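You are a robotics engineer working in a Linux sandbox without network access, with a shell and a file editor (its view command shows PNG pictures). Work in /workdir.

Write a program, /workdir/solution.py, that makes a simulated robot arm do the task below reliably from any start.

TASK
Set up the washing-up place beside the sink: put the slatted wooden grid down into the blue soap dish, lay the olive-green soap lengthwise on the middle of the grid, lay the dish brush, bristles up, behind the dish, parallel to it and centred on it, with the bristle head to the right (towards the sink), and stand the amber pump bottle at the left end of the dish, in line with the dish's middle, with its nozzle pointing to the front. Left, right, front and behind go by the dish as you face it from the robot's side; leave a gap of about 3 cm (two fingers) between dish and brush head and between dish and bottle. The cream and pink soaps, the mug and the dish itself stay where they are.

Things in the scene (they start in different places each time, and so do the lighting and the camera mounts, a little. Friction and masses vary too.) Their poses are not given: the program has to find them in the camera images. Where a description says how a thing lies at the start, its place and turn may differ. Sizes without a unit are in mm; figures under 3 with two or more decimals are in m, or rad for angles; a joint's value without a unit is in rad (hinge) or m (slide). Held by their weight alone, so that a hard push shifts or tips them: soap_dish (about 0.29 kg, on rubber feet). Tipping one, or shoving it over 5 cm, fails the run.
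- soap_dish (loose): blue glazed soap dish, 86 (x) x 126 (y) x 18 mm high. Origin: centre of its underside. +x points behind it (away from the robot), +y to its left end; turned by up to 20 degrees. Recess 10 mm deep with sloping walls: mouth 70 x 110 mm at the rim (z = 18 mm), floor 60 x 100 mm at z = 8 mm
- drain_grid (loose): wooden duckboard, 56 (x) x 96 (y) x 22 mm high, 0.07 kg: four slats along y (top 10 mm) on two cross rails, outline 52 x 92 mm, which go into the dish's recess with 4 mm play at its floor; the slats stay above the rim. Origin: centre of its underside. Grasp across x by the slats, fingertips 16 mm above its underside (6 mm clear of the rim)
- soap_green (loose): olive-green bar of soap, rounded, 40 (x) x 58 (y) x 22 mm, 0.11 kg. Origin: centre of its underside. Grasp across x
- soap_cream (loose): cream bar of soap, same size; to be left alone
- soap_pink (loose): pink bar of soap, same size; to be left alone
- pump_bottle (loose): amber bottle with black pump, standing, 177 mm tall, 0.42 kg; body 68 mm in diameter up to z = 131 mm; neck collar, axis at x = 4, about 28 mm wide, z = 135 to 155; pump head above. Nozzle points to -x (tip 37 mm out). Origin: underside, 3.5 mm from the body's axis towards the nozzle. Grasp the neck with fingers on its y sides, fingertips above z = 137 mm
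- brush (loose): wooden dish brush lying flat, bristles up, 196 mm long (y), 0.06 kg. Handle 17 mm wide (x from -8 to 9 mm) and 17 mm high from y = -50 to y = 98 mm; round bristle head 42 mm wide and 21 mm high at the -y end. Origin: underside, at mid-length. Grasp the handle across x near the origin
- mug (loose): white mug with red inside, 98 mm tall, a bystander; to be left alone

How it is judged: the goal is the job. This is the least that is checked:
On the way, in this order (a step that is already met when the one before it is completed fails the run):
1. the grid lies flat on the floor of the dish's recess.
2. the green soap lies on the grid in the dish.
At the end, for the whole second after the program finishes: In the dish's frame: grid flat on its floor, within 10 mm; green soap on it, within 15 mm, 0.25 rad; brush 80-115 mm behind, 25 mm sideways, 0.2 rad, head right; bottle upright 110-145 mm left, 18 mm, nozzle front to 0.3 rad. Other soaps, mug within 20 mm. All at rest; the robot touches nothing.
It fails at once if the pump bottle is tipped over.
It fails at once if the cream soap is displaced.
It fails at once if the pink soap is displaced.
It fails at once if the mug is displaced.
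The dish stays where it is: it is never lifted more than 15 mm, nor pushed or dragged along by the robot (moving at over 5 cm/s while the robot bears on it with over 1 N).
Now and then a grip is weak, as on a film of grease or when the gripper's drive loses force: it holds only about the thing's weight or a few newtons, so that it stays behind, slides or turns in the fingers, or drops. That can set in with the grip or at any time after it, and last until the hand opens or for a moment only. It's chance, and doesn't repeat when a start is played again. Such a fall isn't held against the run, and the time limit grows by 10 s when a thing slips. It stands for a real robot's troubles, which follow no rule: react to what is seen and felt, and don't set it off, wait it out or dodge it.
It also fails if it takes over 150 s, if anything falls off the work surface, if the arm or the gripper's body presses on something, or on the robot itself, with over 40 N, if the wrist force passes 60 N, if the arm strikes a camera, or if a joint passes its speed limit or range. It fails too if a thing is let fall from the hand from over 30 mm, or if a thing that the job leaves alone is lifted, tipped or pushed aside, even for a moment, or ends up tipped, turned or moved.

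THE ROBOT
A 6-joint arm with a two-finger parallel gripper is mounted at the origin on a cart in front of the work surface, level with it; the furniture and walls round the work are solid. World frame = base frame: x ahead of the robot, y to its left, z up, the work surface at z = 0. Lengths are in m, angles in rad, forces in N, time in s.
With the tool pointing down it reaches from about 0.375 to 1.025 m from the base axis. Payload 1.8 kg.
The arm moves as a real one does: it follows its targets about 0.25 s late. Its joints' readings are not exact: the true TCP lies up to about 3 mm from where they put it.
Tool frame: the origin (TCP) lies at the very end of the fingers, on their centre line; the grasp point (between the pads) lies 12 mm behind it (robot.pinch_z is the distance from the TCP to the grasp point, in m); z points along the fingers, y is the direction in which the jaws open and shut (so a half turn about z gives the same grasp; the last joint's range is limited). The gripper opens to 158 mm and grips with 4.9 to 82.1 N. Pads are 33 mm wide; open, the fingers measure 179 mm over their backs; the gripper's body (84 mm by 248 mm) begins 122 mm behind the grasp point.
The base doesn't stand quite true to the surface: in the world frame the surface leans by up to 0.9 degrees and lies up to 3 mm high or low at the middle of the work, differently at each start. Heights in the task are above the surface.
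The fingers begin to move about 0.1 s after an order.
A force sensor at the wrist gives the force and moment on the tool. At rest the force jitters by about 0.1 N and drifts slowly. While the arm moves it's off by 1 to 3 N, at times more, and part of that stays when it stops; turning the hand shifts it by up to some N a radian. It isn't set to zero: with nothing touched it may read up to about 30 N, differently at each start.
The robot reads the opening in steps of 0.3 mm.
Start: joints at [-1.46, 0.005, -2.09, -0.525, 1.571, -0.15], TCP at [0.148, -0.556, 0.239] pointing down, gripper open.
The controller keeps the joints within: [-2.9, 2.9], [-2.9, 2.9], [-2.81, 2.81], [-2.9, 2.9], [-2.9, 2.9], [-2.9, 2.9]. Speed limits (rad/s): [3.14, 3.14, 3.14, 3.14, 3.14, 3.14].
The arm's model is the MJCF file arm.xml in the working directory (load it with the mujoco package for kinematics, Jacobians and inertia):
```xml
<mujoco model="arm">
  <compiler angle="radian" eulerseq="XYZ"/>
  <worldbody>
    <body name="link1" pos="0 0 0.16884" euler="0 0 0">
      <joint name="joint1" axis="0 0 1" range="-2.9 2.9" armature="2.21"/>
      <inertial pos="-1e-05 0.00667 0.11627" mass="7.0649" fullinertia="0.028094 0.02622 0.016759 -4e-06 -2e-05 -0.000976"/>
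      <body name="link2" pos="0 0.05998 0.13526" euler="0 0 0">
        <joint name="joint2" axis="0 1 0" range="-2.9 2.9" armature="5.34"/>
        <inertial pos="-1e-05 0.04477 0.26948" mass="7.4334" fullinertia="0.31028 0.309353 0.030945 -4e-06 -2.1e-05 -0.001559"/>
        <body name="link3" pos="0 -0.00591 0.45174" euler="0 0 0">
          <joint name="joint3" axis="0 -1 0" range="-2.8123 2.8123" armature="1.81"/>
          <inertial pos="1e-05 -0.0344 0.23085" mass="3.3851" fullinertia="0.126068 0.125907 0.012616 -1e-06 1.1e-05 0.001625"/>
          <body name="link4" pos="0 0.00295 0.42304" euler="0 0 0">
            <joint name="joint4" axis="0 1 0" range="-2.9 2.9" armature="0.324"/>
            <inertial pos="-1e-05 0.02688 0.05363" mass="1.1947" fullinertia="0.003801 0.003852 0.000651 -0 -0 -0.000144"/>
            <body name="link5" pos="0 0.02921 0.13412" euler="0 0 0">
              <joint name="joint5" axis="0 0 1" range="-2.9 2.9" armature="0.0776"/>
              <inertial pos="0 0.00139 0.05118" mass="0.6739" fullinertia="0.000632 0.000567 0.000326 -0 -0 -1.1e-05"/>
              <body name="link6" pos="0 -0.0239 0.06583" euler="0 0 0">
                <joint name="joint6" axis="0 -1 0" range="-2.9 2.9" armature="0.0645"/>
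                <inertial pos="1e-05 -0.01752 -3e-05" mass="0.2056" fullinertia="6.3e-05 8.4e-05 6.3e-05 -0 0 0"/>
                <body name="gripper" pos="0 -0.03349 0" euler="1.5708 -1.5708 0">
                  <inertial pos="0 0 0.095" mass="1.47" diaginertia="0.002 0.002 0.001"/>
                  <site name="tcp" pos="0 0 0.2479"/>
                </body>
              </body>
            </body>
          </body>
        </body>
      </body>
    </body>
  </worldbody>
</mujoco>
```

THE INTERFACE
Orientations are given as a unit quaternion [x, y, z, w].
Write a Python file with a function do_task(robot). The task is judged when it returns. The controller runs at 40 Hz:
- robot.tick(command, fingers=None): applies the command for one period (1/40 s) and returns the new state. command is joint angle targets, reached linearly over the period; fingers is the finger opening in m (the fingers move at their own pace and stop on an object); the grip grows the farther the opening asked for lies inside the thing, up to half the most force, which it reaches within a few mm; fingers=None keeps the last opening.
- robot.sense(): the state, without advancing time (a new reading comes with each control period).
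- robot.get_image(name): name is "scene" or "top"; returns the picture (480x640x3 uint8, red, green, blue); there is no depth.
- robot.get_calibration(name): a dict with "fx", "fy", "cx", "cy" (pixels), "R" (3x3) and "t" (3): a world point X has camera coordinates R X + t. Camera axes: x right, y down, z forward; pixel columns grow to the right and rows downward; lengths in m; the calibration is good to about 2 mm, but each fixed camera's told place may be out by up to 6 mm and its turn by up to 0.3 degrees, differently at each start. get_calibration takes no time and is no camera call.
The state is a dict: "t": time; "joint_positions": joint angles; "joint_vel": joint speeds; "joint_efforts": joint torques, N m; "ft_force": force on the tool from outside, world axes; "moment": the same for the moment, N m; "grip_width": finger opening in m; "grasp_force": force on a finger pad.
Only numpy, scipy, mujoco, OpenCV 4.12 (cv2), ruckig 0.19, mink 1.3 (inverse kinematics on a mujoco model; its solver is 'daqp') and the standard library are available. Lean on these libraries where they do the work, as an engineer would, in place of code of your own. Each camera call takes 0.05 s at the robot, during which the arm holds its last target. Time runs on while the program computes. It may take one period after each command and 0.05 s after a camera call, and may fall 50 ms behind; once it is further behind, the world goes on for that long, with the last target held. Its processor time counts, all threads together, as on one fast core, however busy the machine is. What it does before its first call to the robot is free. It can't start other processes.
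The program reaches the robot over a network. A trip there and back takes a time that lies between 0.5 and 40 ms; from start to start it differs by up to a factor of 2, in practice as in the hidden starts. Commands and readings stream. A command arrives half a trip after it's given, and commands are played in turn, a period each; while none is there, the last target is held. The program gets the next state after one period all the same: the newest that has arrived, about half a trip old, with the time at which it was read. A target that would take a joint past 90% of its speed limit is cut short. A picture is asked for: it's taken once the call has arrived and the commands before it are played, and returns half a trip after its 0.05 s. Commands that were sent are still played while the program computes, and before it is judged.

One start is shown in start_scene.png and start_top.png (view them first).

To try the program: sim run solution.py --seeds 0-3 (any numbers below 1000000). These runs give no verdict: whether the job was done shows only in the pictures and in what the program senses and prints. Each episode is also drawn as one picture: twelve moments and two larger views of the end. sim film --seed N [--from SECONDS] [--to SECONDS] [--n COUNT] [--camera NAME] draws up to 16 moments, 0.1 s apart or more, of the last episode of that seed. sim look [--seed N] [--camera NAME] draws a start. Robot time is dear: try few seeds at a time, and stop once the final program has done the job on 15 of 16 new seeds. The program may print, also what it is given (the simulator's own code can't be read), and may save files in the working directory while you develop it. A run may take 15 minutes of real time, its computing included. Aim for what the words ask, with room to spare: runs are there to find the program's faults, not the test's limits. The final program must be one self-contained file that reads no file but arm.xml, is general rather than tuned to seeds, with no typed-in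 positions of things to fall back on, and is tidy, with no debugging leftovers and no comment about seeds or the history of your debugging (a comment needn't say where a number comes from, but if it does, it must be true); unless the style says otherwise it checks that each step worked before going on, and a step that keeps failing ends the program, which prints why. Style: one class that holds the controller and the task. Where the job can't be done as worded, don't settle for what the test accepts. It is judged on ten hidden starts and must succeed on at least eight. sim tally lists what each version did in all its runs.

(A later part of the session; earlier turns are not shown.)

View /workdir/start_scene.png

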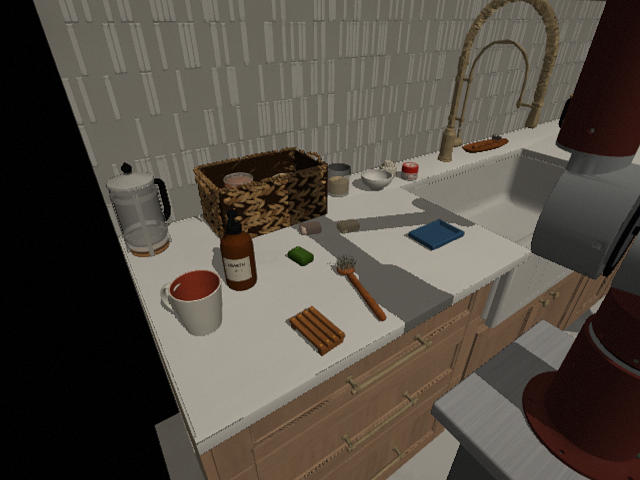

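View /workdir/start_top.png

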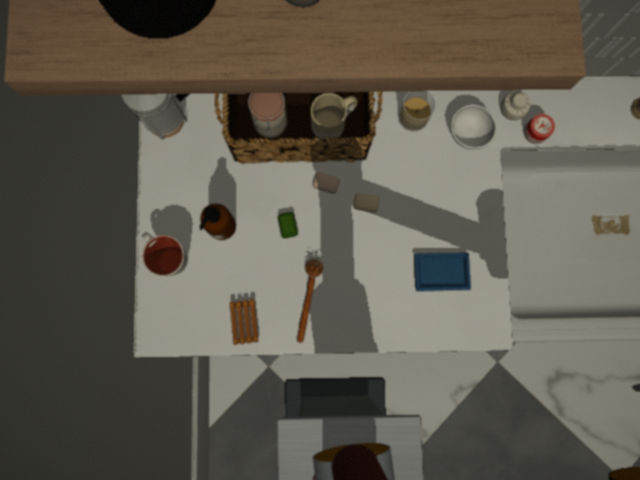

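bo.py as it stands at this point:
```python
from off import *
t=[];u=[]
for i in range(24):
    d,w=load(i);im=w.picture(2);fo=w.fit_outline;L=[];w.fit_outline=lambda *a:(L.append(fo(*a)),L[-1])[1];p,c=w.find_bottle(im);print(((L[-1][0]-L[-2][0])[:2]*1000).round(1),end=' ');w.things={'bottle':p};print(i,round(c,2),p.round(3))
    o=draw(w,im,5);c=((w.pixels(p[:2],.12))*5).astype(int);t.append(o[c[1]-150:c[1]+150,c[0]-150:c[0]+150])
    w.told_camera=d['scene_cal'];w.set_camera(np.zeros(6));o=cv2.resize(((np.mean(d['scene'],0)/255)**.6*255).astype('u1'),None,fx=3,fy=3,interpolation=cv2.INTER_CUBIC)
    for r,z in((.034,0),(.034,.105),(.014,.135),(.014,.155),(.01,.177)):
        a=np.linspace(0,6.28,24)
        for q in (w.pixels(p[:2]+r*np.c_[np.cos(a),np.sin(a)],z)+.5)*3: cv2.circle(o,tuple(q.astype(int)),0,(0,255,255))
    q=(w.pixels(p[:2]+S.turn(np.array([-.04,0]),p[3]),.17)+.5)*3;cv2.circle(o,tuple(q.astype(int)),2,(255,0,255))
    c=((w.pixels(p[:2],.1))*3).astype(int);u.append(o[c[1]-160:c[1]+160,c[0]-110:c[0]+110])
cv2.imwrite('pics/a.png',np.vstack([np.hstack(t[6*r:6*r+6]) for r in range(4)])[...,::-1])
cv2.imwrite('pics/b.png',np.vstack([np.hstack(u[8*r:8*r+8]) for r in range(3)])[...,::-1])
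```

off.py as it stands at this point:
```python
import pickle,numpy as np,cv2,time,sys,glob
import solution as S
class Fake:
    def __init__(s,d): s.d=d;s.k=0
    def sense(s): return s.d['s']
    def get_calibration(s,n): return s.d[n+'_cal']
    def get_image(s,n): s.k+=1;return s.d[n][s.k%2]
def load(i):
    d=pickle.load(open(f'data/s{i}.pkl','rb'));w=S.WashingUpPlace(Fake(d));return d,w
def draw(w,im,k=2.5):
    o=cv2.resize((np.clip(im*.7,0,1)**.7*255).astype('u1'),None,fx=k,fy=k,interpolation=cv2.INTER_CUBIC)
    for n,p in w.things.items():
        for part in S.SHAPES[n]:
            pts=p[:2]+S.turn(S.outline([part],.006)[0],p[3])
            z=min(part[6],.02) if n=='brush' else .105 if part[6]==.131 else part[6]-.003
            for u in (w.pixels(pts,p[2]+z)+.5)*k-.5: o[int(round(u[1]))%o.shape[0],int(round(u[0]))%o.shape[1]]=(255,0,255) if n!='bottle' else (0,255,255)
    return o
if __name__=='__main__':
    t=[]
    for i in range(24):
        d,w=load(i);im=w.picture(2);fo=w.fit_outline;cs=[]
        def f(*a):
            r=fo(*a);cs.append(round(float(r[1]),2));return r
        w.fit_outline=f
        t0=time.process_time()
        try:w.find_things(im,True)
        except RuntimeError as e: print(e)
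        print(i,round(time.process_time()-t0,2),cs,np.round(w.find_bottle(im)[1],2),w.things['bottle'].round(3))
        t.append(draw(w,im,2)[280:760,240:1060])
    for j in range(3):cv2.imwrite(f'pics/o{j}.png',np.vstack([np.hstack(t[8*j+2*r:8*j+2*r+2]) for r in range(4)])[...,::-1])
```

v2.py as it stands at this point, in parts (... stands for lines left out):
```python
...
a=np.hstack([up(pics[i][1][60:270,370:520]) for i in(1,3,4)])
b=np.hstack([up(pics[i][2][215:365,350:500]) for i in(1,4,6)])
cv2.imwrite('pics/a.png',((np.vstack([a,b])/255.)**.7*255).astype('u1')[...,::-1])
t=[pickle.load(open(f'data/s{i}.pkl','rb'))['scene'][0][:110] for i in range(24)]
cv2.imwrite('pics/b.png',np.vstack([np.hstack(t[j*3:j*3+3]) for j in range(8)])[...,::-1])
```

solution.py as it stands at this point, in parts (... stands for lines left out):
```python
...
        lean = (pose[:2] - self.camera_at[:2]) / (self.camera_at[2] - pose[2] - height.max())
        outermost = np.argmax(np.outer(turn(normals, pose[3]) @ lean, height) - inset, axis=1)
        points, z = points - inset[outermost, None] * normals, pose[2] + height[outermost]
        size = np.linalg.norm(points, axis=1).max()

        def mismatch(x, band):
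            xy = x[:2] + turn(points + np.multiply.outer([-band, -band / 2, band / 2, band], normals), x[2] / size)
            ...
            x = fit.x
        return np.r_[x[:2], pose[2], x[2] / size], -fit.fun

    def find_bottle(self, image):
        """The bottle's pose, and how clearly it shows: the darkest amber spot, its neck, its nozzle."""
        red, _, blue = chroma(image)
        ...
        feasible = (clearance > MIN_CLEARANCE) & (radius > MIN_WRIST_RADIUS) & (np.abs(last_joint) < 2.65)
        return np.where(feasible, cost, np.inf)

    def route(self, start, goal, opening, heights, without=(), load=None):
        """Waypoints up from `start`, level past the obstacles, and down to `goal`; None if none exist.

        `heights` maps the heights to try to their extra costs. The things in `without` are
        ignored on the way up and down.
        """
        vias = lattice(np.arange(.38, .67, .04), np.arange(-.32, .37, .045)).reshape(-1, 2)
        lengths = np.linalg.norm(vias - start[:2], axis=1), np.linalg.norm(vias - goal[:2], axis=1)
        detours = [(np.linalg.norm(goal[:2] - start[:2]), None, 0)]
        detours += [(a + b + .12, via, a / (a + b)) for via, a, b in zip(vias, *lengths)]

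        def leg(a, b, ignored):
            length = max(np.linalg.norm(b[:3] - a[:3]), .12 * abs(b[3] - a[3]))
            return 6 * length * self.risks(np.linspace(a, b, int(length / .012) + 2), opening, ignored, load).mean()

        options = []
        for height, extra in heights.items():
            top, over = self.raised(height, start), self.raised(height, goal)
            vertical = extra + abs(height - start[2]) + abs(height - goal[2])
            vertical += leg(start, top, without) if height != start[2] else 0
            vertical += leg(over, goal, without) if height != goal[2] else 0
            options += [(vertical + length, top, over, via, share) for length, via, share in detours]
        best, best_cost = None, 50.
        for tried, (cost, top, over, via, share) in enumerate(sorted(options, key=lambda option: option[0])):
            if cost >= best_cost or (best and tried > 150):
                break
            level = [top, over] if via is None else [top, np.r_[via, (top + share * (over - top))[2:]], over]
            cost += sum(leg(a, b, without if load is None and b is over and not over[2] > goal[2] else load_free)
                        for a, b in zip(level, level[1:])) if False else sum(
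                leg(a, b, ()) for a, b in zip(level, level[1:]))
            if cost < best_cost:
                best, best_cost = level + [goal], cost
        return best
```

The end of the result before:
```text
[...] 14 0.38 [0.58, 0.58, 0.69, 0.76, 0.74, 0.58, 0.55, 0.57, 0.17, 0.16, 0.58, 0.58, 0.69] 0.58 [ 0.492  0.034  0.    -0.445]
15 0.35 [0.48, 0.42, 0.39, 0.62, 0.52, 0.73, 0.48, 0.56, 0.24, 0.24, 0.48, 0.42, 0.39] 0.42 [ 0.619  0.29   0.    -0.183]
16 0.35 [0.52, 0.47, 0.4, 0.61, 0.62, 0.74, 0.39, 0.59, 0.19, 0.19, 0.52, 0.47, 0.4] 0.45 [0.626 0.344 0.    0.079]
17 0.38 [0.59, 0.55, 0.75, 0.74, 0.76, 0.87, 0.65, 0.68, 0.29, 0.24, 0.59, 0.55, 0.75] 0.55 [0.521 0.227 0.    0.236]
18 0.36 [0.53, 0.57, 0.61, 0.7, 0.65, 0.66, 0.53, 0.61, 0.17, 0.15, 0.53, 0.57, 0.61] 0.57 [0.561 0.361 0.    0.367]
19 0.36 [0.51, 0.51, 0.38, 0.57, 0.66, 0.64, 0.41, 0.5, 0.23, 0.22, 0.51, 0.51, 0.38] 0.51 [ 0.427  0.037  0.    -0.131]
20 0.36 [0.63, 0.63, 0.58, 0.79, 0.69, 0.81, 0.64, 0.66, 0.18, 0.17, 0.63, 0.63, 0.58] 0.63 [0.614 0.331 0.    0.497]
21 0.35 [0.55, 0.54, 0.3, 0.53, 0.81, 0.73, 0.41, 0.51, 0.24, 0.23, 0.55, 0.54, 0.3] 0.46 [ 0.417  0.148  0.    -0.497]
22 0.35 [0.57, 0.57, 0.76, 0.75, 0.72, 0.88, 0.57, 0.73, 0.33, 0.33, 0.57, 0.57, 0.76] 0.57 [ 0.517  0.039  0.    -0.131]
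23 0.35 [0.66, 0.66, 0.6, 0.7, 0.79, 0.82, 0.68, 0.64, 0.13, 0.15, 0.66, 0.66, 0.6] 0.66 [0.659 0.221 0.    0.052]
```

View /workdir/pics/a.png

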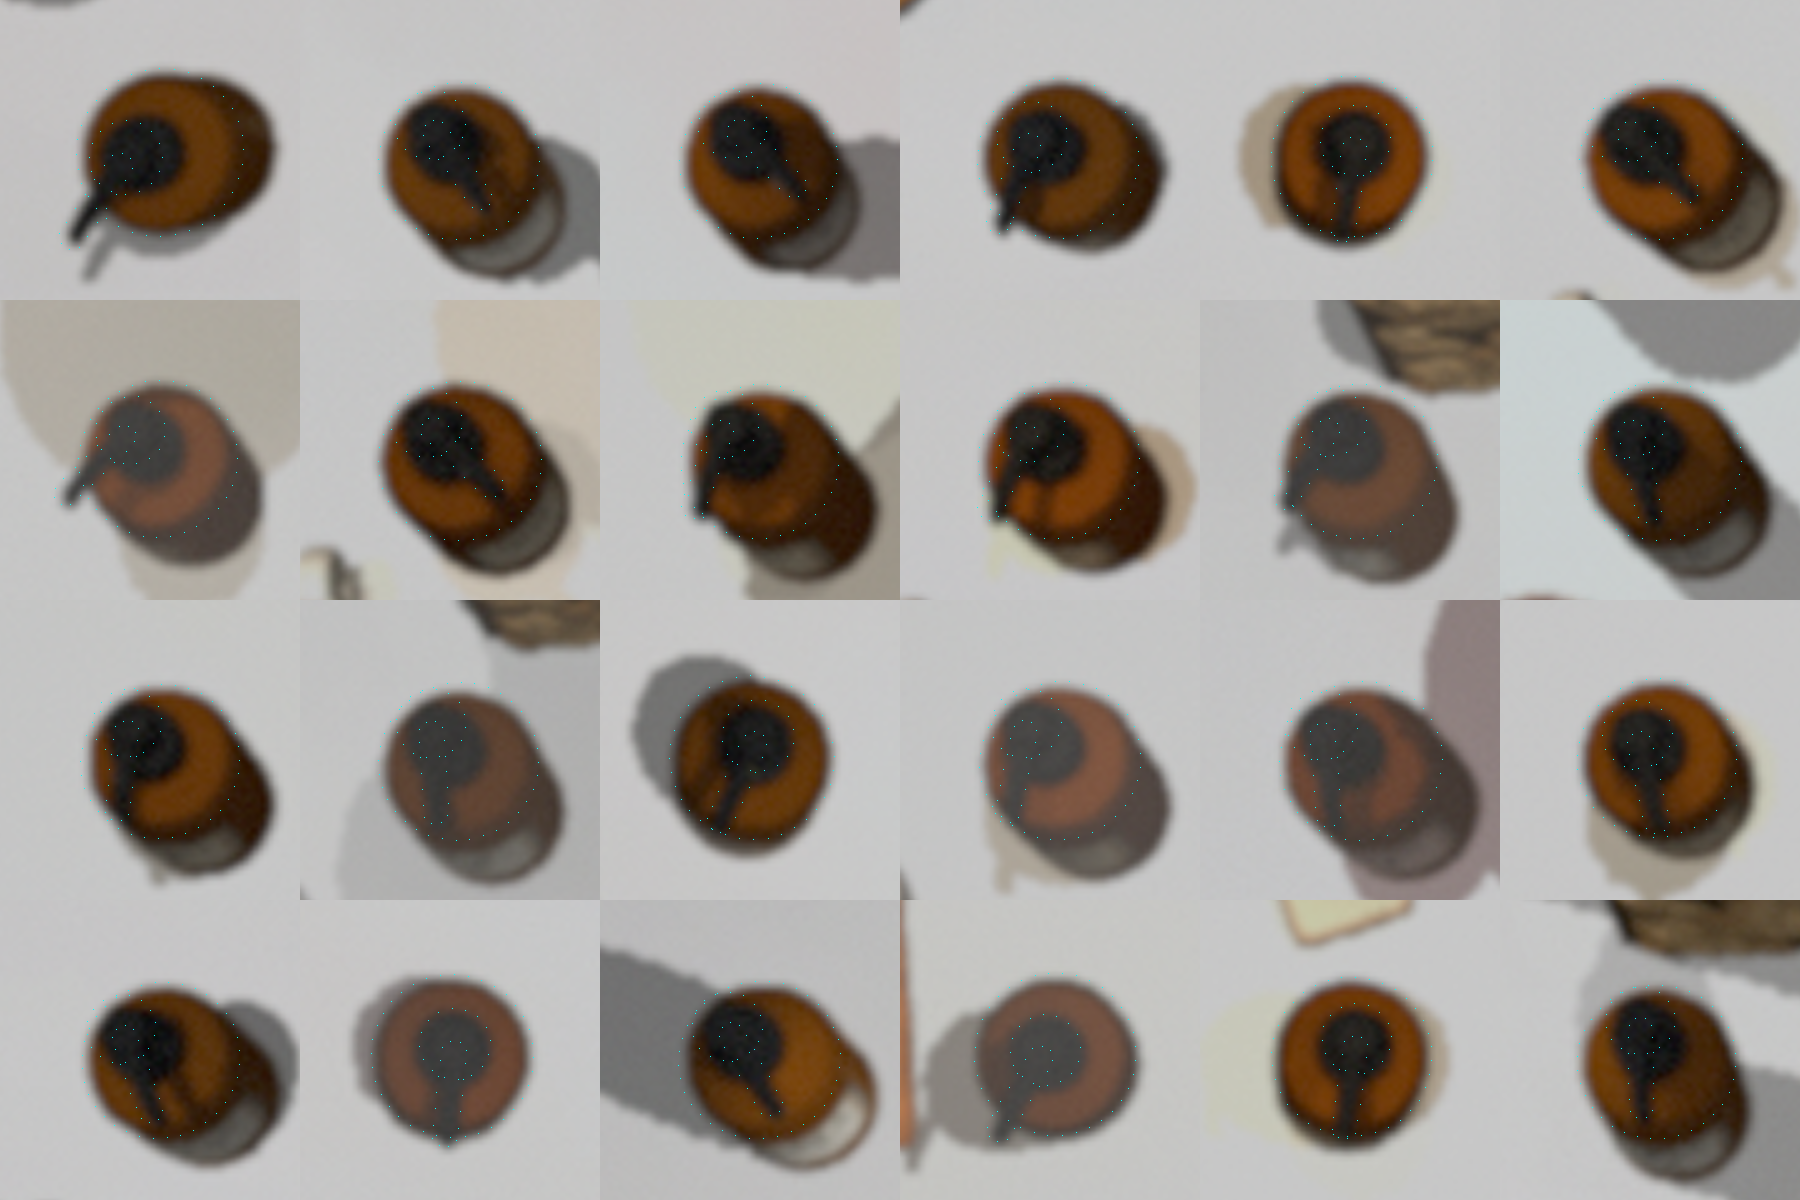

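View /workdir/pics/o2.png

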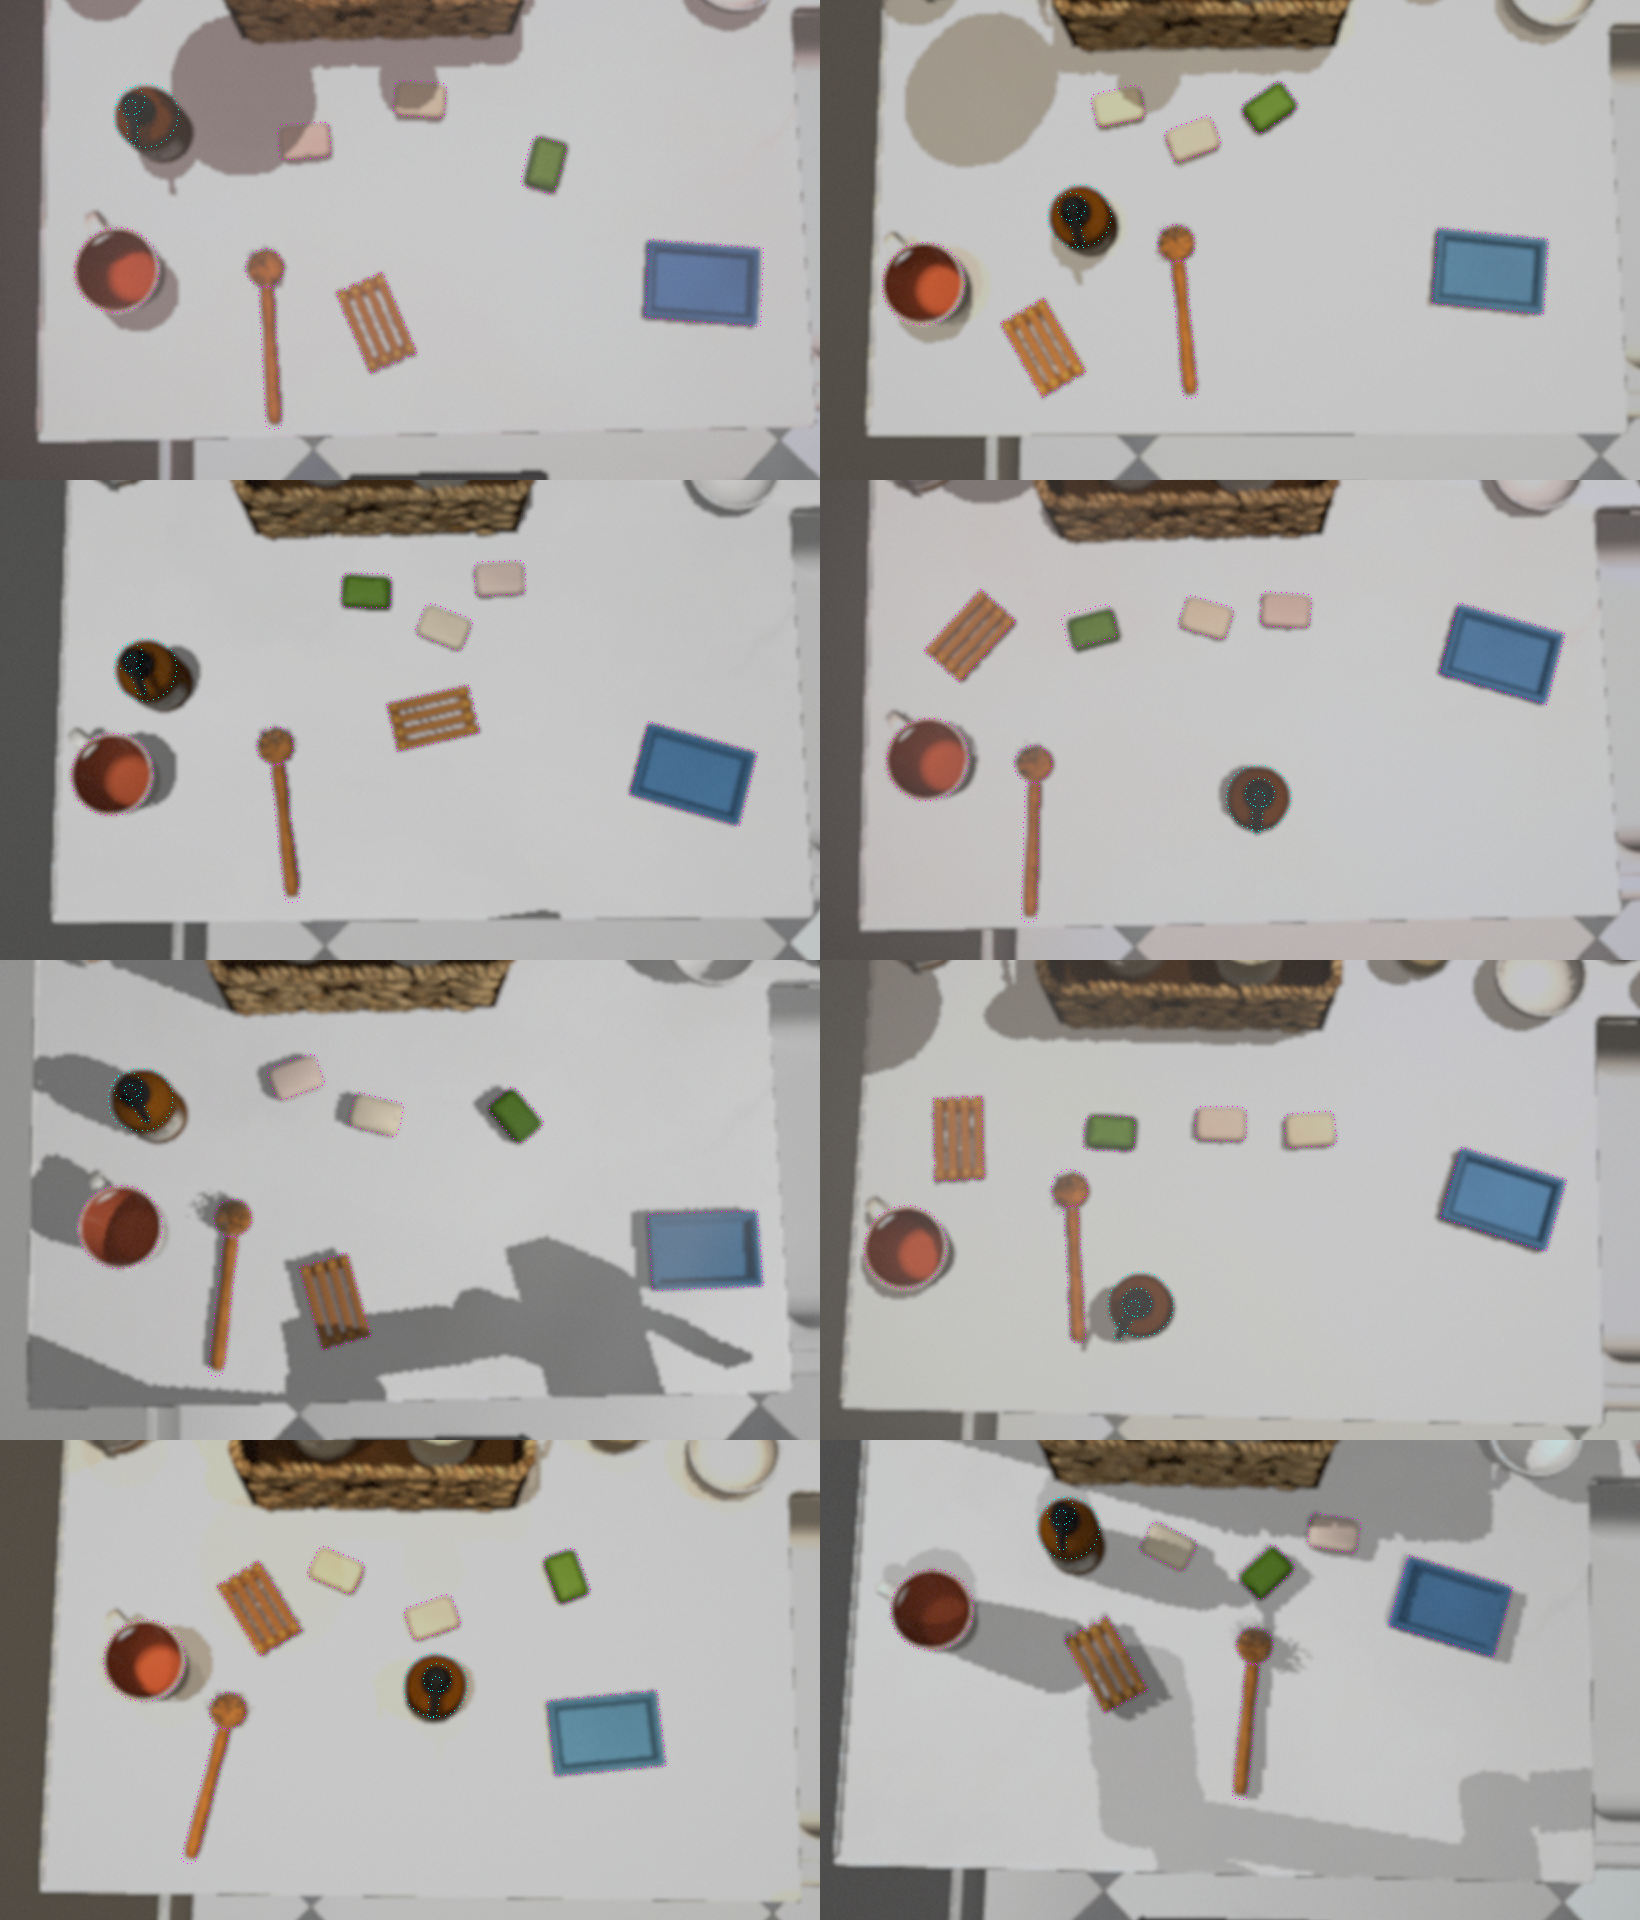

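```bash
cd /workdir; python - <<'E'
s=open('solution.py').read()
a=s.index("        size = np.linalg.norm(points, axis=1).max()\n");b=s.index('    def find_bottle')
s=s[:a]+'''        is_round = parts[0][2] == parts[0][3]
        per_metre = 0 if is_round else 1 / np.linalg.norm(points, axis=1).max()

        def mismatch(x, band):
            """x: shift in x and y, turn (as a length at the tip), and swelling of the blurred mask."""
            across = x[3] + band * np.array([-1, -.5, .5, 1])
            xy = turn(points + np.multiply.outer(across, normals), pose[3] + x[2] * per_metre)
            edge = self.sample(image, pose[:2] + x[:2] + xy, z).mean(1) @ [.5, .5, -.5, -.5]
            return (x[3] / .02) ** 2 - edge

        x = np.zeros(4)
        for band in (.008, .004):
            fit = minimize(mismatch, x, args=(band,), method='Nelder-Mead', options=dict(
                initial_simplex=x + np.vstack([np.zeros(4), np.eye(4) * band / 2]), xatol=1e-4, fatol=1., maxfev=250))
            x = fit.x
        return pose + [x[0], x[1], 0, x[2] * per_metre], -fit.fun

'''+s[b:]
a=s.index("    def route(")
s=s[:a]+'''    def route(self, start, goal, opening, heights, without=(), load=None):
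        """Waypoints up from `start`, level past the obstacles, and down to `goal`; None if none exist.

        `heights` maps the heights to try to their extra costs. The things in `without` are
        ignored on the way up and down; the first of them, if there is a load, is the load itself.
        """
        def leg(a, b, ignored):
            length = max(np.linalg.norm(b[:3] - a[:3]), .12 * abs(b[3] - a[3]), .001)
            return 6 * length * self.risks(np.linspace(a, b, int(length / .012) + 2), opening, ignored, load).mean()

        vias = lattice(np.arange(.38, .67, .04), np.arange(-.32, .37, .045)).reshape(-1, 2)
        there, onward = np.linalg.norm(vias - start[:2], axis=1), np.linalg.norm(vias - goal[:2], axis=1)
        detours = [(np.linalg.norm(goal[:2] - start[:2]), None, 0)]
        detours += [(a + b + .15, via, a / (a + b)) for via, a, b in zip(vias, there, onward)]
        options = []
        for height, extra in heights.items():
            top, over = self.raised(height, start), self.raised(height, goal)
            vertical = extra + .5 * (abs(height - start[2]) + abs(height - goal[2]))
            vertical += leg(start, top, without) + leg(over, goal, without)
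            options += [(vertical + length, top, over, via, share) for length, via, share in detours]

        best, best_cost = None, 50.
        for tried, (cost, top, over, via, share) in enumerate(sorted(options, key=lambda option: option[0])):
            if cost >= best_cost or (best and tried > 100):
                break
            level = [top, over] if via is None else [top, np.r_[via, (top + share * (over - top))[2:]], over]
            for a, b in zip(level, level[1:]):
                cost += leg(a, b, () if load is None else without[:1]) if cost < best_cost else 0
            if cost < best_cost:
                best, best_cost = level + [goal], cost
        return best

    def empty_route(self, start, goal, opening, without=()):
        return self.route(start, goal, opening, {.085: 0, .120: 0, .145: 0, .200: 0}, without)

    def grip_options(self, name, target):
        """Ways to take a thing and to set it down at a target without collision, the best first."""
        thing, options = self.things[name], []
        ignored = (name, *SUPPORTS[name])
        pitches = [0] if name == 'bottle' else [0, -.2, .2, -.4, .4]
        margin = .022 if name == 'bottle' else .010
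        for (rank, (along, tips, across, width)), pitch, flip in itertools.product(
                enumerate(GRIPS[name]), pitches, (-np.pi, 0, np.pi)):
            local = [0, along, tips + .0165 * abs(np.sin(pitch)), across]
            pick = np.r_[compose(thing, local), pitch, 0]
            pick[3] = wrap(pick[3]) + flip
            if self.support_height(name, pick[:2]) == DISH_FLOOR:
                pick[2] = max(pick[2], .0225)
            opening = width + 2 * margin
            cost = .5 * rank + 1.2 * abs(pitch) + .03 * abs(pick[3])
            cost += self.risks(pick[None], opening, ignored)[0]
            if cost == np.inf:
                continue
            load = self.load_points(name, thing, pick)
            period = np.pi if name in SYMMETRIC else 2 * np.pi
            for swing in wrap(target[3] - thing[3], period) + np.array([0, -period, period]):
                place = np.r_[compose(np.r_[target[:3], thing[3] + swing], local), pitch, 0]
                place[2:4] = target[2] + pick[2] - thing[2], pick[3] + swing
                total = cost + .1 * abs(swing) + self.risks(place[None], opening, ignored, load)[0]
                if total < np.inf:
                    options.append(SimpleNamespace(name=name, cost=total, pick=pick, place=place, width=width,
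                                                   opening=opening, load=load, ignored=ignored))
        return sorted(options, key=lambda option: option.cost)

    def add_routes(self, plan):
        """Complete a grip option with the ways to the thing and with it; False if there are none."""
        plan.approach = self.empty_route(self.pose, plan.pick, plan.opening, plan.ignored)
        # The bottle is carried just clear of the counter if it can be, as it would topple after a fall.
        lifts = {.014: 0, .040: .8} if plan.name == 'bottle' else {.050: 0, .115: .3}
        heights = {plan.pick[2] - self.things[plan.name][2] + lift: extra for lift, extra in lifts.items()}
        plan.carry = plan.approach and self.route(plan.pick, plan.place, plan.width, heights, plan.ignored, plan.load)
        return bool(plan.carry)

    def goal(self, name):
        return compose(self.things['dish'], GOALS[name])

    def misplacement(self, name):
        """How far a thing is from its place, in multiples of its tolerance."""
        pose, goal = self.things[name], self.goal(name)
        offset = np.abs(turn(pose[:2] - goal[:2], -goal[3]))
        angle = abs(wrap(pose[3] - goal[3], np.pi if name in SYMMETRIC else 2 * np.pi))
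        if name == 'grid':   # it lies flat only if all its corners are over the floor of the recess
            offset += angle * np.array([.046, .026])
        return max(offset.max() / TOLERANCES[name][0], angle / TOLERANCES[name][1])

    def free_spots(self, room, extra_obstacles=(), without=()):
        """Points on the counter with at least `room` around them."""
        spots = lattice(np.arange(.39, .65, .02), np.arange(-.32, .35, .02)).reshape(-1, 2)
        obstacles = self.obstacles(without) + [(MUG_HANDLE_ZONE, self.things['mug']), *extra_obstacles]
        poses = np.pad(spots, [(0, 0), (0, 4)], constant_values=0.) - [0, 0, 1, 0, 0, 0]
        return spots[self.distances(np.zeros((1, 3)), poses, obstacles) > room]

    def next_move(self, pending):
        """The next move: a pending thing to its place or, if all are hemmed in, one out of the way."""
        ready = [name for name in pending if name != 'soap' or 'grid' not in pending]
        plans = []
        for rank, name in enumerate(ready):
            delay = .4 * rank + (10 if self.misplacement(name) < 2 and name != 'grid' else 0)
            plans += [(plan.cost + delay, plan) for plan in self.grip_options(name, self.goal(name))[:3]]
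        for _, plan in sorted(plans, key=lambda pair: pair[0]):
            if self.add_routes(plan):
                return plan

        places = [(SHAPES[name], self.goal(name)) for name in GOALS]
        for name in sorted(('soap', 'bottle', 'brush'), key=lambda name: (
                self.tries[name], min(np.linalg.norm(self.things[name][:2] - pose[:2]) for other in ready
                                      for pose in (self.goal(other), self.things[other]) if pose is not self.things[name]))):
            thing = self.things[name]
            spots = self.free_spots(.06, places)
            for spot in spots[np.argsort(np.linalg.norm(spots - thing[:2], axis=1))[:12]]:
                for plan in self.grip_options(name, np.r_[spot, 0, thing[3]])[:1]:
                    if self.add_routes(plan):
                        return plan
        raise RuntimeError(f'there is no room to move the {" or the ".join(ready)}')

    # ----------------------------------------------------------------- task

    def travel(self, goal, opening, without=()):
        """Take the empty hand to a pose."""
        waypoints = self.empty_route(self.pose, goal, opening, without)
        if not waypoints:
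            raise RuntimeError(f'there is no free way to {goal[:3].round(3)}')
        self.follow(waypoints, opening)

    def follow(self, waypoints, opening):
        self.move(waypoints[0], .3)
        self.opening = opening
        for waypoint in waypoints[1:-1]:
            self.move(waypoint)
        self.settle(.004)
        self.move(waypoints[-1], .25)

    def survey(self):
        """Touch the counter at three far-apart spots, and calibrate the top camera on the way."""
        spots = self.free_spots(.05)
        spots = spots[spots[:, 0] < .62]
        corners = spots[cv2.convexHull(spots.astype(np.float32), returnPoints=False)[:, 0]]
        triangle = max(itertools.combinations(corners, 3), key=lambda c: abs(np.linalg.det(c[1:] - c[0])))
        touches, sightings = [], []
        for spot in sorted(triangle, key=lambda spot: spot[1]):
            poses = np.array([[*spot, .002, yaw, 0, 0] for yaw in np.linspace(-1.5, 1.5, 13)])
            pose = poses[np.argmin(self.risks(poses, .05) + .02 * np.abs(poses[:, 3] - self.pose[3]))]
            self.travel(self.raised(.145, pose), .002)
            sightings += self.sight_cap()
            self.move(self.raised(.015), .25)
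            sightings += self.sight_cap()
            height = self.lower(-.015, 2.5, 0 if False else .009)
            if height is None:
                raise RuntimeError('the hand did not feel the counter')
            touches.append([*spot, height])
            self.move(self.raised(.12), .3)
        if len(sightings) < 3:
            raise RuntimeError('cannot make out the wrist in the top picture')

        def residuals(correction):
            self.set_camera(correction)
            misses = [(self.pixels(cap[:2], cap[2]) - pixel) / .4 for cap, pixel in sightings]
            return np.r_[np.ravel(misses), correction[:3] / .0035, correction[3:] / .0025]

        correction = least_squares(residuals, np.zeros(6), x_scale=.003, loss='soft_l1', f_scale=2).x
        touches = np.array(touches)
        slope_x, slope_y, level = np.linalg.solve(np.c_[touches[:, :2], np.ones(3)], touches[:, 2])
        if np.hypot(slope_x, slope_y) > .035:
            raise RuntimeError('the touches on the counter do not fit a level surface')
        self.counter_R = Rotation.from_rotvec([slope_y, -slope_x, 0]).as_matrix()
        self.counter_t = np.array([0, 0, level])
        self.pose = self.hand_pose(self.configuration.q, self.pose[3])
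        self.set_camera(correction)

    def slip_alarm(self, plan):
        """A test for the load slipping from the hand, from how it feels now."""
        width, force, moment = self.state['grip_width'], self.felt(), self.felt('moment')

        def slipped():
            nonlocal moment
            if abs(self.state['grip_width'] - width) > .003 or self.felt('grasp_force', 2) < 1:
                return True
            if plan.name != 'bottle':
                return False
            # The bottle is heavy enough to feel it come down and drag on the counter.
            moment = moment + .03 * (self.state['moment'] - moment)
            return (self.felt(ticks=5)[2] - force[2] > 2.5 or self.felt('grasp_force', 2) < 15
                    or np.linalg.norm((self.felt('moment', 3) - moment)[:2]) > .3)
        return slipped

    def grasp(self, plan):
        """Go to a thing and close on it. Returns what went wrong, or None."""
        above = self.raised(max(plan.pick[2], min(plan.approach[-2][2], plan.pick[2] + .024)), plan.pick)
        self.follow(plan.approach[:-1] + [above], plan.opening)
        self.settle(.002)
        free = self.felt()[2]
        if not self.move(plan.pick, .05, lambda: self.state['ft_force'][2] - free > 5):
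            self.step(self.raised(self.measured_pose()[2] + .002))
            if self.pose[2] > plan.pick[2] + .012:
                return 'the fingers came down on something'
        self.settle()
        self.hold(.15)
        self.empty_force = self.felt()[2]
        self.set_fingers(plan.width - .010, .06)
        if abs(self.state['grip_width'] - plan.width) > .006:
            return f'the fingers closed to {1000 * self.state["grip_width"]:.0f} mm'
        if self.felt('grasp_force', 3) < 15:
            return 'the grip is weak'
        return None

    def carry(self, plan):
        """Lift the gripped thing, carry it and set it down. Returns what went wrong, or None."""
        bottle = plan.name == 'bottle'
        ground = plan.pick[2] - self.things[plan.name][2]
        top, *level, place = plan.carry
        self.move(top, .05 if bottle else .15)
        self.settle(.002)
        self.hold(.15)
        trouble = None
        if self.state['grip_width'] < plan.width - .006:
            return 'it stayed behind'
        if bottle and self.empty_force - self.felt()[2] < .55 * WEIGHTS['bottle']:
            trouble, place = 'its weight is not in the hand', self.raised(ground)
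        slipped = self.slip_alarm(plan)
        for waypoint in [] if trouble else level:
            if not self.move(waypoint, .10 if bottle else .25, slipped):
                self.step(np.r_[self.measured_pose(4)[:2], self.pose[2], self.measured_pose(4)[3], self.pose[4:]])
                if not bottle:
                    return 'it slipped on the way'
                trouble, place = 'it slipped on the way', self.raised(ground)
                break
        self.settle(.003)
        self.move(self.raised(min(self.pose[2], place[2] + .022)), .08)
        self.settle()
        self.lower(place[2] - .003, WEIGHTS[plan.name] + 2, place[2] + .005)
        return trouble

    def transfer(self, plan):
        trouble = self.grasp(plan) or self.carry(plan)
        self.hold(.1)
        self.set_fingers(plan.opening, .06)
        if trouble:
            print(f'{plan.name}: {trouble}')
        # Until the next look, the thing is taken to be under the hand.
        self.things[plan.name] = np.r_[self.pose[:2], 0, self.things[plan.name][3] + self.pose[3] - plan.pick[3]]
        yaw = np.clip(self.pose[3], -2.8, .8)
        self.travel(np.r_[LOOK_FROM, .145, yaw, 0, 0], plan.opening, plan.ignored)

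    def run(self):
        self.tries = dict.fromkeys(GOALS, 0)
        image = self.picture(2)
        self.find_things(image, bystanders=True)
        self.survey()
        self.find_things(image, bystanders=True)
        while True:
            allowed = 1 if self.state['t'] < LAST_TOUCH_UP else 2
            pending = [name for name in GOALS if self.misplacement(name) > allowed]
            if not pending:
                print('everything is in its place')
                return
            plan = self.next_move(pending)
            self.tries[plan.name] += 1
            if self.tries[plan.name] > MAX_TRIES:
                raise RuntimeError(f'the {plan.name} is not in its place after {MAX_TRIES} tries')
            self.transfer(plan)
            self.hold(.2)
            self.find_things(self.picture(2))


def do_task(robot):
    try:
        WashingUpPlace(robot).run()
    except RuntimeError as reason:
        print(f'stopped: {reason}')
'''
s=s.replace("0 if False else .009",".009")
open('solution.py','w').write(s)
E
python bo.py | cut -c1-30 | tr '\n' ';'
cat > kin.py <<'E'
"""offline: ideal lagging arm, perception from stored pictures, things teleported"""
from off import *
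import traceback
class K(Fake):
    def __init__(s,d): s.d=d;s.k=0;s.q=np.array(d['s']['joint_positions']);s.t=0;s.vmax=0;s.qs=[]
    def tick(s,q,f):
        s.vmax=max(s.vmax,np.abs(q-s.d.get('last',q)).max()*40);s.d['last']=q.copy();s.q=s.q+(q-s.q)*.13;s.t+=.025;s.qs.append(q)
        z=s.w.tcp(s.q)[0][2]
        return dict(t=s.t,joint_positions=s.q,ft_force=np.array([0,0,max(0,-z)*1e4-(4 if s.w.held=='bottle' and f<.03 else 0)]),moment=np.zeros(3),grip_width=max(f,s.w.wd),grasp_force=40.)
class W(S.WashingUpPlace):
    held=None;wd=0;n=0
    def find_things(s,im,bystanders=False):
        if bystanders and not s.things:
            super().find_things(im,True)
            if hasattr(s,'mod'): s.mod(s)
    def sight_cap(s):
        s.settle();p=s.tcp(s.state['joint_positions'])[0]+[0,0,.345];return[(p,s.pixels(p[:2],p[2]))]
    def next_move(s,p):
        t=time.process_time();r=super().next_move(p);s.cpu=time.process_time()-t;return r
    def transfer(s,p):
        s.held=p.name;s.wd=p.width;th=s.things[p.name].copy();sw=p.place[3]-p.pick[3]
        s.log.append(f"{p.name}(t{s.state['t']:.0f} c{p.cost:.1f} w{p.width*1e3:.0f} p{p.pick[4]:.1f} a{len(p.approach)-3}@{p.approach[0][2]:.2f} k{len(p.carry)-3}@{p.carry[0][2]:.2f} cpu{s.cpu:.1f})")
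        super().transfer(p);s.held=None;s.wd=0
        s.things[p.name]=np.r_[p.place[:2]+S.turn(th[:2]-p.pick[:2],sw),th[2]+p.place[2]-p.pick[2],th[3]+sw]
def one(i,mod=None):
    d=pickle.load(open(f'data/s{i}.pkl','rb'));d['s']['ft_force']=np.zeros(3);k=K(d);w=W(k);k.w=w;w.log=[]
    if mod:w.mod=mod
    import io,contextlib
    o=io.StringIO()
    with contextlib.redirect_stdout(o):
        try:w.run()
        except RuntimeError as e:print('FAIL',e)
    return f"{i} T{k.t:.0f} v{k.vmax:.1f} q6 {np.abs(np.array(k.qs)[:,5]).max():.1f} {' '.join(w.log)} {o.getvalue().strip().replace('everything is in its place','')}"
if __name__=='__main__':
    from multiprocessing import Pool
    for r in Pool(4).imap(one,range(24)):print(r)
E
export OMP_NUM_THREADS=1; time python kin.py
```

```text
[ 2.4 -0.2] 0 0.89 [ 0.358  0.;[1.8 1.8] 1 0.73 [0.635 0.29  ;[0.5 0.4] 2 0.77 [0.63  0.248 ;[-0.9  0.9] 3 0.85 [ 0.511  0.;[ 0.2 -1.2] 4 0.89 [ 0.467  0.;[1.8 1.1] 5 0.72 [0.623 0.349 ;[ 0.7 -0.2] 6 0.88 [ 0.577  0.;[-0.8 -0.7] 7 0.69 [0.638 0.30;[2.1 1.9] 8 0.78 [ 0.641  0.35;[1. 1.] 9 0.81 [ 0.601  0.297 ;[ 1.5 -0.2] 10 0.58 [ 0.677  0;[1.3 1.7] 11 0.73 [0.603 0.306;[-0.1  1. ] 12 0.74 [ 0.622  0;[1.6 0.9] 13 0.45 [0.661 0.253;[-1.3 -0.6] 14 0.88 [ 0.492  0;[ 0.1 -0.7] 15 0.59 [ 0.618  0;[0.6 0.2] 16 0.48 [0.625 0.344;[1.  1.1] 17 0.93 [0.521 0.228;[-0.3  1.4] 18 0.71 [0.561 0.3;[-0.3 -0.9] 19 0.66 [ 0.427  0;[1.3 0.9] 20 0.6 [0.614 0.331 ;[ 2.1 -0. ] 21 0.48 [ 0.416  0;[0.4 1.1] 22 0.92 [ 0.517  0.0;[-0.1  1.7] 23 0.79 [0.659 0.2;0 T86 v1.9 q6 2.4 grid(t20 c0.1 w56 p0.0 a0@0.12 k1@0.07 cpu0.4) soap(t36 c0.1 w40 p0.0 a0@0.09 k1@0.06 cpu0.3) brush(t52 c0.1 w17 p0.0 a0@0.09 k0@0.05 cpu0.1) bottle(t68 c0.1 w28 p0.0 a1@0.20 k0@0.15 cpu0.5) 
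1 T85 v3.0 q6 2.0 grid(t19 c0.1 w56 p0.0 a0@0.12 k0@0.07 cpu0.2) soap(t35 c0.1 w40 p0.0 a0@0.09 k0@0.06 cpu0.2) brush(t49 c0.2 w17 p0.0 a0@0.09 k0@0.05 cpu0.1) bottle(t65 c0.1 w28 p0.0 a0@0.20 k1@0.15 cpu0.2) 
2 T85 v2.0 q6 2.0 grid(t19 c0.1 w56 p0.0 a0@0.09 k0@0.07 cpu0.2) soap(t35 c0.2 w40 p0.0 a0@0.09 k0@0.06 cpu0.1) brush(t49 c0.2 w17 p0.0 a0@0.09 k0@0.05 cpu0.1) bottle(t66 c0.1 w28 p0.0 a0@0.20 k1@0.15 cpu0.2) 
3 T89 v2.2 q6 2.3 brush(t20 c0.2 w17 p0.0 a0@0.09 k0@0.05 cpu0.2) bottle(t36 c0.1 w28 p0.0 a0@0.20 k0@0.15 cpu0.1) grid(t53 c0.1 w56 p0.0 a0@0.20 k1@0.07 cpu0.5) soap(t72 c0.9 w40 p0.4 a0@0.09 k0@0.13 cpu0.5) 
4 T82 v1.9 q6 2.0 grid(t19 c0.7 w96 p0.0 a0@0.12 k1@0.07 cpu0.5) soap(t35 c0.1 w40 p0.0 a0@0.09 k0@0.06 cpu0.2) brush(t50 c0.2 w17 p0.0 a0@0.14 k1@0.05 cpu0.5) bottle(t67 c0.0 w28 p0.0 a0@0.20 k0@0.15 cpu0.0) 
5 T87 v1.9 q6 2.0 grid(t19 c0.1 w56 p0.0 a0@0.12 k1@0.07 cpu0.3) soap(t35 c0.1 w40 p0.0 a0@0.09 k0@0.06 cpu0.2) brush(t50 c0.2 w17 p0.0 a0@0.09 k1@0.05 cpu0.2) bottle(t67 c0.1 w28 p0.0 a0@0.20 k1@0.15 cpu0.2) 
6 T87 v1.3 q6 2.2 grid(t19 c0.1 w56 p0.0 a0@0.12 k0@0.07 cpu0.1) brush(t34 c0.2 w17 p0.0 a0@0.09 k0@0.05 cpu0.1) bottle(t51 c0.1 w28 p0.0 a0@0.20 k0@0.15 cpu0.1) soap(t69 c1.2 w40 p-0.4 a0@0.20 k1@0.13 cpu0.6) 
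7 T88 v1.9 q6 2.0 grid(t19 c0.1 w56 p0.0 a0@0.09 k1@0.07 cpu0.4) soap(t36 c0.3 w40 p-0.2 a0@0.09 k1@0.06 cpu0.2) brush(t52 c0.2 w17 p0.0 a0@0.09 k1@0.05 cpu0.4) bottle(t70 c0.1 w28 p0.0 a0@0.14 k1@0.15 cpu0.2) 
8 T184 v2.4 q6 2.3 grid(t19 c0.1 w56 p0.0 a0@0.09 k0@0.07 cpu0.2) soap(t35 c0.1 w40 p0.0 a0@0.09 k0@0.06 cpu0.2) brush(t49 c0.6 w17 p0.0 a0@0.12 k0@0.05 cpu0.2) soap(t67 c0.0 w40 p0.0 a0@0.09 k0@0.06 cpu0.1) soap(t81 c0.0 w40 p0.0 a0@0.09 k0@0.06 cpu0.1) brush(t94 c0.6 w17 p-0.2 a0@0.09 k0@0.06 cpu0.3) brush(t110 c0.6 w17 p-0.2 a0@0.09 k0@0.06 cpu0.1) soap(t125 c0.0 w40 p0.0 a0@0.09 k0@0.06 cpu0.1) soap(t139 c0.0 w40 p0.0 a0@0.09 k0@0.06 cpu0.1) brush(t153 c0.6 w17 p-0.2 a0@0.09 k0@0.06 cpu0.5) brush(t168 c0.6 w17 p-0.2 a0@0.09 k0@0.06 cpu0.2) FAIL the soap is not in its place after 5 tries
9 T85 v2.2 q6 2.2 grid(t19 c0.2 w56 p0.0 a0@0.09 k0@0.07 cpu0.2) soap(t34 c0.1 w40 p0.0 a0@0.09 k0@0.06 cpu0.2) brush(t49 c0.2 w17 p0.0 a1@0.09 k0@0.05 cpu0.1) bottle(t66 c0.1 w28 p0.0 a0@0.20 k1@0.15 cpu0.1) 
10 T88 v2.1 q6 2.4 grid(t20 c0.3 w56 p0.0 a0@0.12 k1@0.07 cpu0.4) brush(t36 c0.2 w17 p0.0 a0@0.09 k0@0.05 cpu0.1) bottle(t53 c0.1 w28 p0.0 a1@0.14 k1@0.15 cpu1.2) soap(t71 c1.7 w58 p0.4 a0@0.20 k1@0.06 cpu0.4) 
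11 T84 v1.2 q6 1.3 grid(t19 c0.1 w56 p0.0 a0@0.09 k0@0.07 cpu0.2) soap(t34 c0.1 w40 p0.0 a0@0.09 k0@0.06 cpu0.1) brush(t48 c0.2 w17 p0.0 a0@0.09 k0@0.05 cpu0.1) bottle(t65 c0.1 w28 p0.0 a0@0.20 k0@0.15 cpu0.0) 
12 T85 v1.7 q6 2.0 grid(t19 c0.2 w56 p0.0 a0@0.12 k0@0.07 cpu0.1) soap(t34 c0.0 w40 p0.0 a0@0.09 k1@0.06 cpu0.2) brush(t51 c0.2 w17 p0.0 a0@0.09 k0@0.05 cpu0.1) bottle(t67 c0.1 w28 p0.0 a0@0.20 k0@0.15 cpu0.0) 
13 T85 v2.3 q6 1.8 grid(t20 c0.6 w96 p0.0 a0@0.12 k1@0.07 cpu0.2) brush(t36 c0.3 w17 p0.0 a0@0.09 k0@0.05 cpu0.2) soap(t52 c0.9 w58 p-0.2 a0@0.09 k0@0.06 cpu0.1) bottle(t68 c0.9 w28 p0.0 a1@0.14 k1@0.15 cpu0.8) 
14 T88 v1.6 q6 2.6 grid(t21 c0.7 w56 p-0.4 a0@0.12 k0@0.07 cpu0.5) bottle(t36 c0.1 w28 p0.0 a0@0.20 k0@0.15 cpu0.2) brush(t51 c0.7 w17 p0.0 a0@0.09 k1@0.05 cpu0.7) soap(t69 c1.4 w58 p-0.4 a0@0.20 k1@0.13 cpu0.4) 
15 T103 v2.4 q6 2.0 grid(t19 c0.1 w56 p0.0 a0@0.09 k0@0.07 cpu0.2) brush(t35 c0.2 w17 p0.0 a0@0.09 k0@0.05 cpu0.2) bottle(t52 c0.0 w28 p0.0 a0@0.20 k1@0.15 cpu0.2) soap(t72 c1.1 w58 p0.0 a1@0.12 k0@0.06 cpu0.5) soap(t88 c0.4 w40 p-0.2 a0@0.09 k1@0.06 cpu0.1) 
16 T87 v2.0 q6 2.2 grid(t20 c0.1 w56 p0.0 a0@0.12 k0@0.07 cpu0.1) soap(t34 c0.1 w40 p0.0 a0@0.09 k0@0.06 cpu0.1) brush(t49 c0.2 w17 p0.0 a1@0.09 k0@0.05 cpu0.1) bottle(t67 c0.4 w28 p0.0 a0@0.20 k1@0.15 cpu0.7) 
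17 T88 v2.7 q6 2.3 grid(t21 c0.1 w56 p0.0 a0@0.20 k0@0.07 cpu0.1) brush(t37 c0.2 w17 p0.0 a0@0.09 k0@0.05 cpu0.1) bottle(t54 c0.0 w28 p0.0 a0@0.20 k0@0.15 cpu0.1) soap(t71 c1.6 w58 p0.4 a0@0.20 k1@0.06 cpu0.2) 
18 T182 v2.3 q6 2.0 grid(t20 c0.1 w56 p0.0 a0@0.09 k0@0.07 cpu0.1) brush(t34 c0.2 w17 p0.0 a0@0.09 k0@0.05 cpu0.1) soap(t52 c0.6 w58 p0.0 a0@0.09 k1@0.06 cpu0.2) soap(t68 c0.0 w40 p0.0 a0@0.09 k0@0.06 cpu0.1) soap(t82 c0.0 w40 p0.0 a0@0.09 k0@0.06 cpu0.1) brush(t96 c0.1 w17 p0.0 a0@0.09 k0@0.05 cpu0.1) brush(t110 c0.1 w17 p0.0 a0@0.09 k0@0.05 cpu0.1) soap(t125 c0.0 w40 p0.0 a0@0.09 k0@0.06 cpu0.1) soap(t139 c0.0 w40 p0.0 a0@0.09 k0@0.06 cpu0.1) brush(t153 c0.1 w17 p0.0 a0@0.09 k0@0.05 cpu0.1) brush(t168 c0.1 w17 p0.0 a0@0.09 k0@0.05 cpu0.1) FAIL the soap is not in its place after 5 tries
19 T88 v2.1 q6 1.4 grid(t19 c0.4 w56 p0.2 a0@0.12 k1@0.07 cpu0.4) soap(t36 c0.6 w58 p0.0 a0@0.09 k1@0.06 cpu0.2) brush(t53 c0.3 w17 p0.0 a1@0.14 k1@0.05 cpu1.3) bottle(t71 c0.0 w28 p0.0 a0@0.20 k0@0.15 cpu0.0) 
20 T86 v2.2 q6 2.3 grid(t19 c0.1 w56 p0.0 a0@0.12 k0@0.07 cpu0.2) soap(t34 c0.1 w40 p0.0 a0@0.09 k0@0.06 cpu0.1) brush(t49 c0.3 w17 p0.0 a0@0.09 k0@0.05 cpu0.1) bottle(t66 c0.1 w28 p0.0 a0@0.20 k0@0.15 cpu0.0) 
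21 T89 v1.4 q6 1.8 bottle(t19 c0.0 w28 p0.0 a0@0.20 k0@0.15 cpu0.2) brush(t36 c0.2 w17 p0.0 a0@0.09 k1@0.05 cpu0.8) grid(t54 c1.6 w96 p0.4 a0@0.12 k1@0.07 cpu0.5) soap(t73 c1.2 w58 p0.4 a0@0.09 k1@0.06 cpu0.5) 
22 T85 v2.1 q6 2.2 grid(t20 c0.2 w56 p0.0 a0@0.12 k1@0.07 cpu0.5) soap(t37 c0.1 w40 p0.0 a0@0.09 k0@0.06 cpu0.2) brush(t51 c0.2 w17 p0.0 a1@0.09 k1@0.05 cpu0.6) bottle(t70 c0.0 w28 p0.0 a0@0.20 k0@0.15 cpu0.0) 
23 T264 v2.7 q6 2.0 grid(t19 c0.1 w56 p0.0 a0@0.09 k1@0.07 cpu0.3) brush(t36 c0.2 w17 p0.0 a0@0.09 k0@0.05 cpu0.2) soap(t52 c0.6 w40 p-0.4 a0@0.14 k0@0.06 cpu0.1) bottle(t67 c0.0 w28 p0.0 a1@0.14 k0@0.15 cpu0.6) soap(t81 c0.0 w40 p0.0 a0@0.09 k0@0.06 cpu0.1) soap(t96 c0.0 w40 p0.0 a0@0.09 k0@0.06 cpu0.1) brush(t109 c0.6 w17 p0.0 a0@0.09 k0@0.12 cpu0.2) brush(t126 c0.1 w17 p0.0 a0@0.09 k0@0.12 cpu0.3) bottle(t142 c0.0 w28 p0.0 a0@0.20 k0@0.15 cpu0.1) bottle(t158 c0.0 w28 p0.0 a0@0.20 k0@0.15 cpu0.0) soap(t173 c0.0 w40 p0.0 a0@0.09 k0@0.06 cpu0.1) soap(t187 c0.0 w40 p0.0 a0@0.09 k0@0.06 cpu0.1) brush(t201 c0.6 w17 p0.0 a0@0.09 k0@0.12 cpu0.2) brush(t218 c0.1 w17 p0.0 a0@0.09 k0@0.12 cpu0.2) bottle(t234 c0.0 w28 p0.0 a0@0.20 k0@0.15 cpu0.0) bottle(t249 c0.0 w28 p0.0 a0@0.20 k0@0.15 cpu0.0) FAIL the soap is not in its place after 5 tries

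real	0m24.279s
user	1m16.172s
sys	0m0.643s
```

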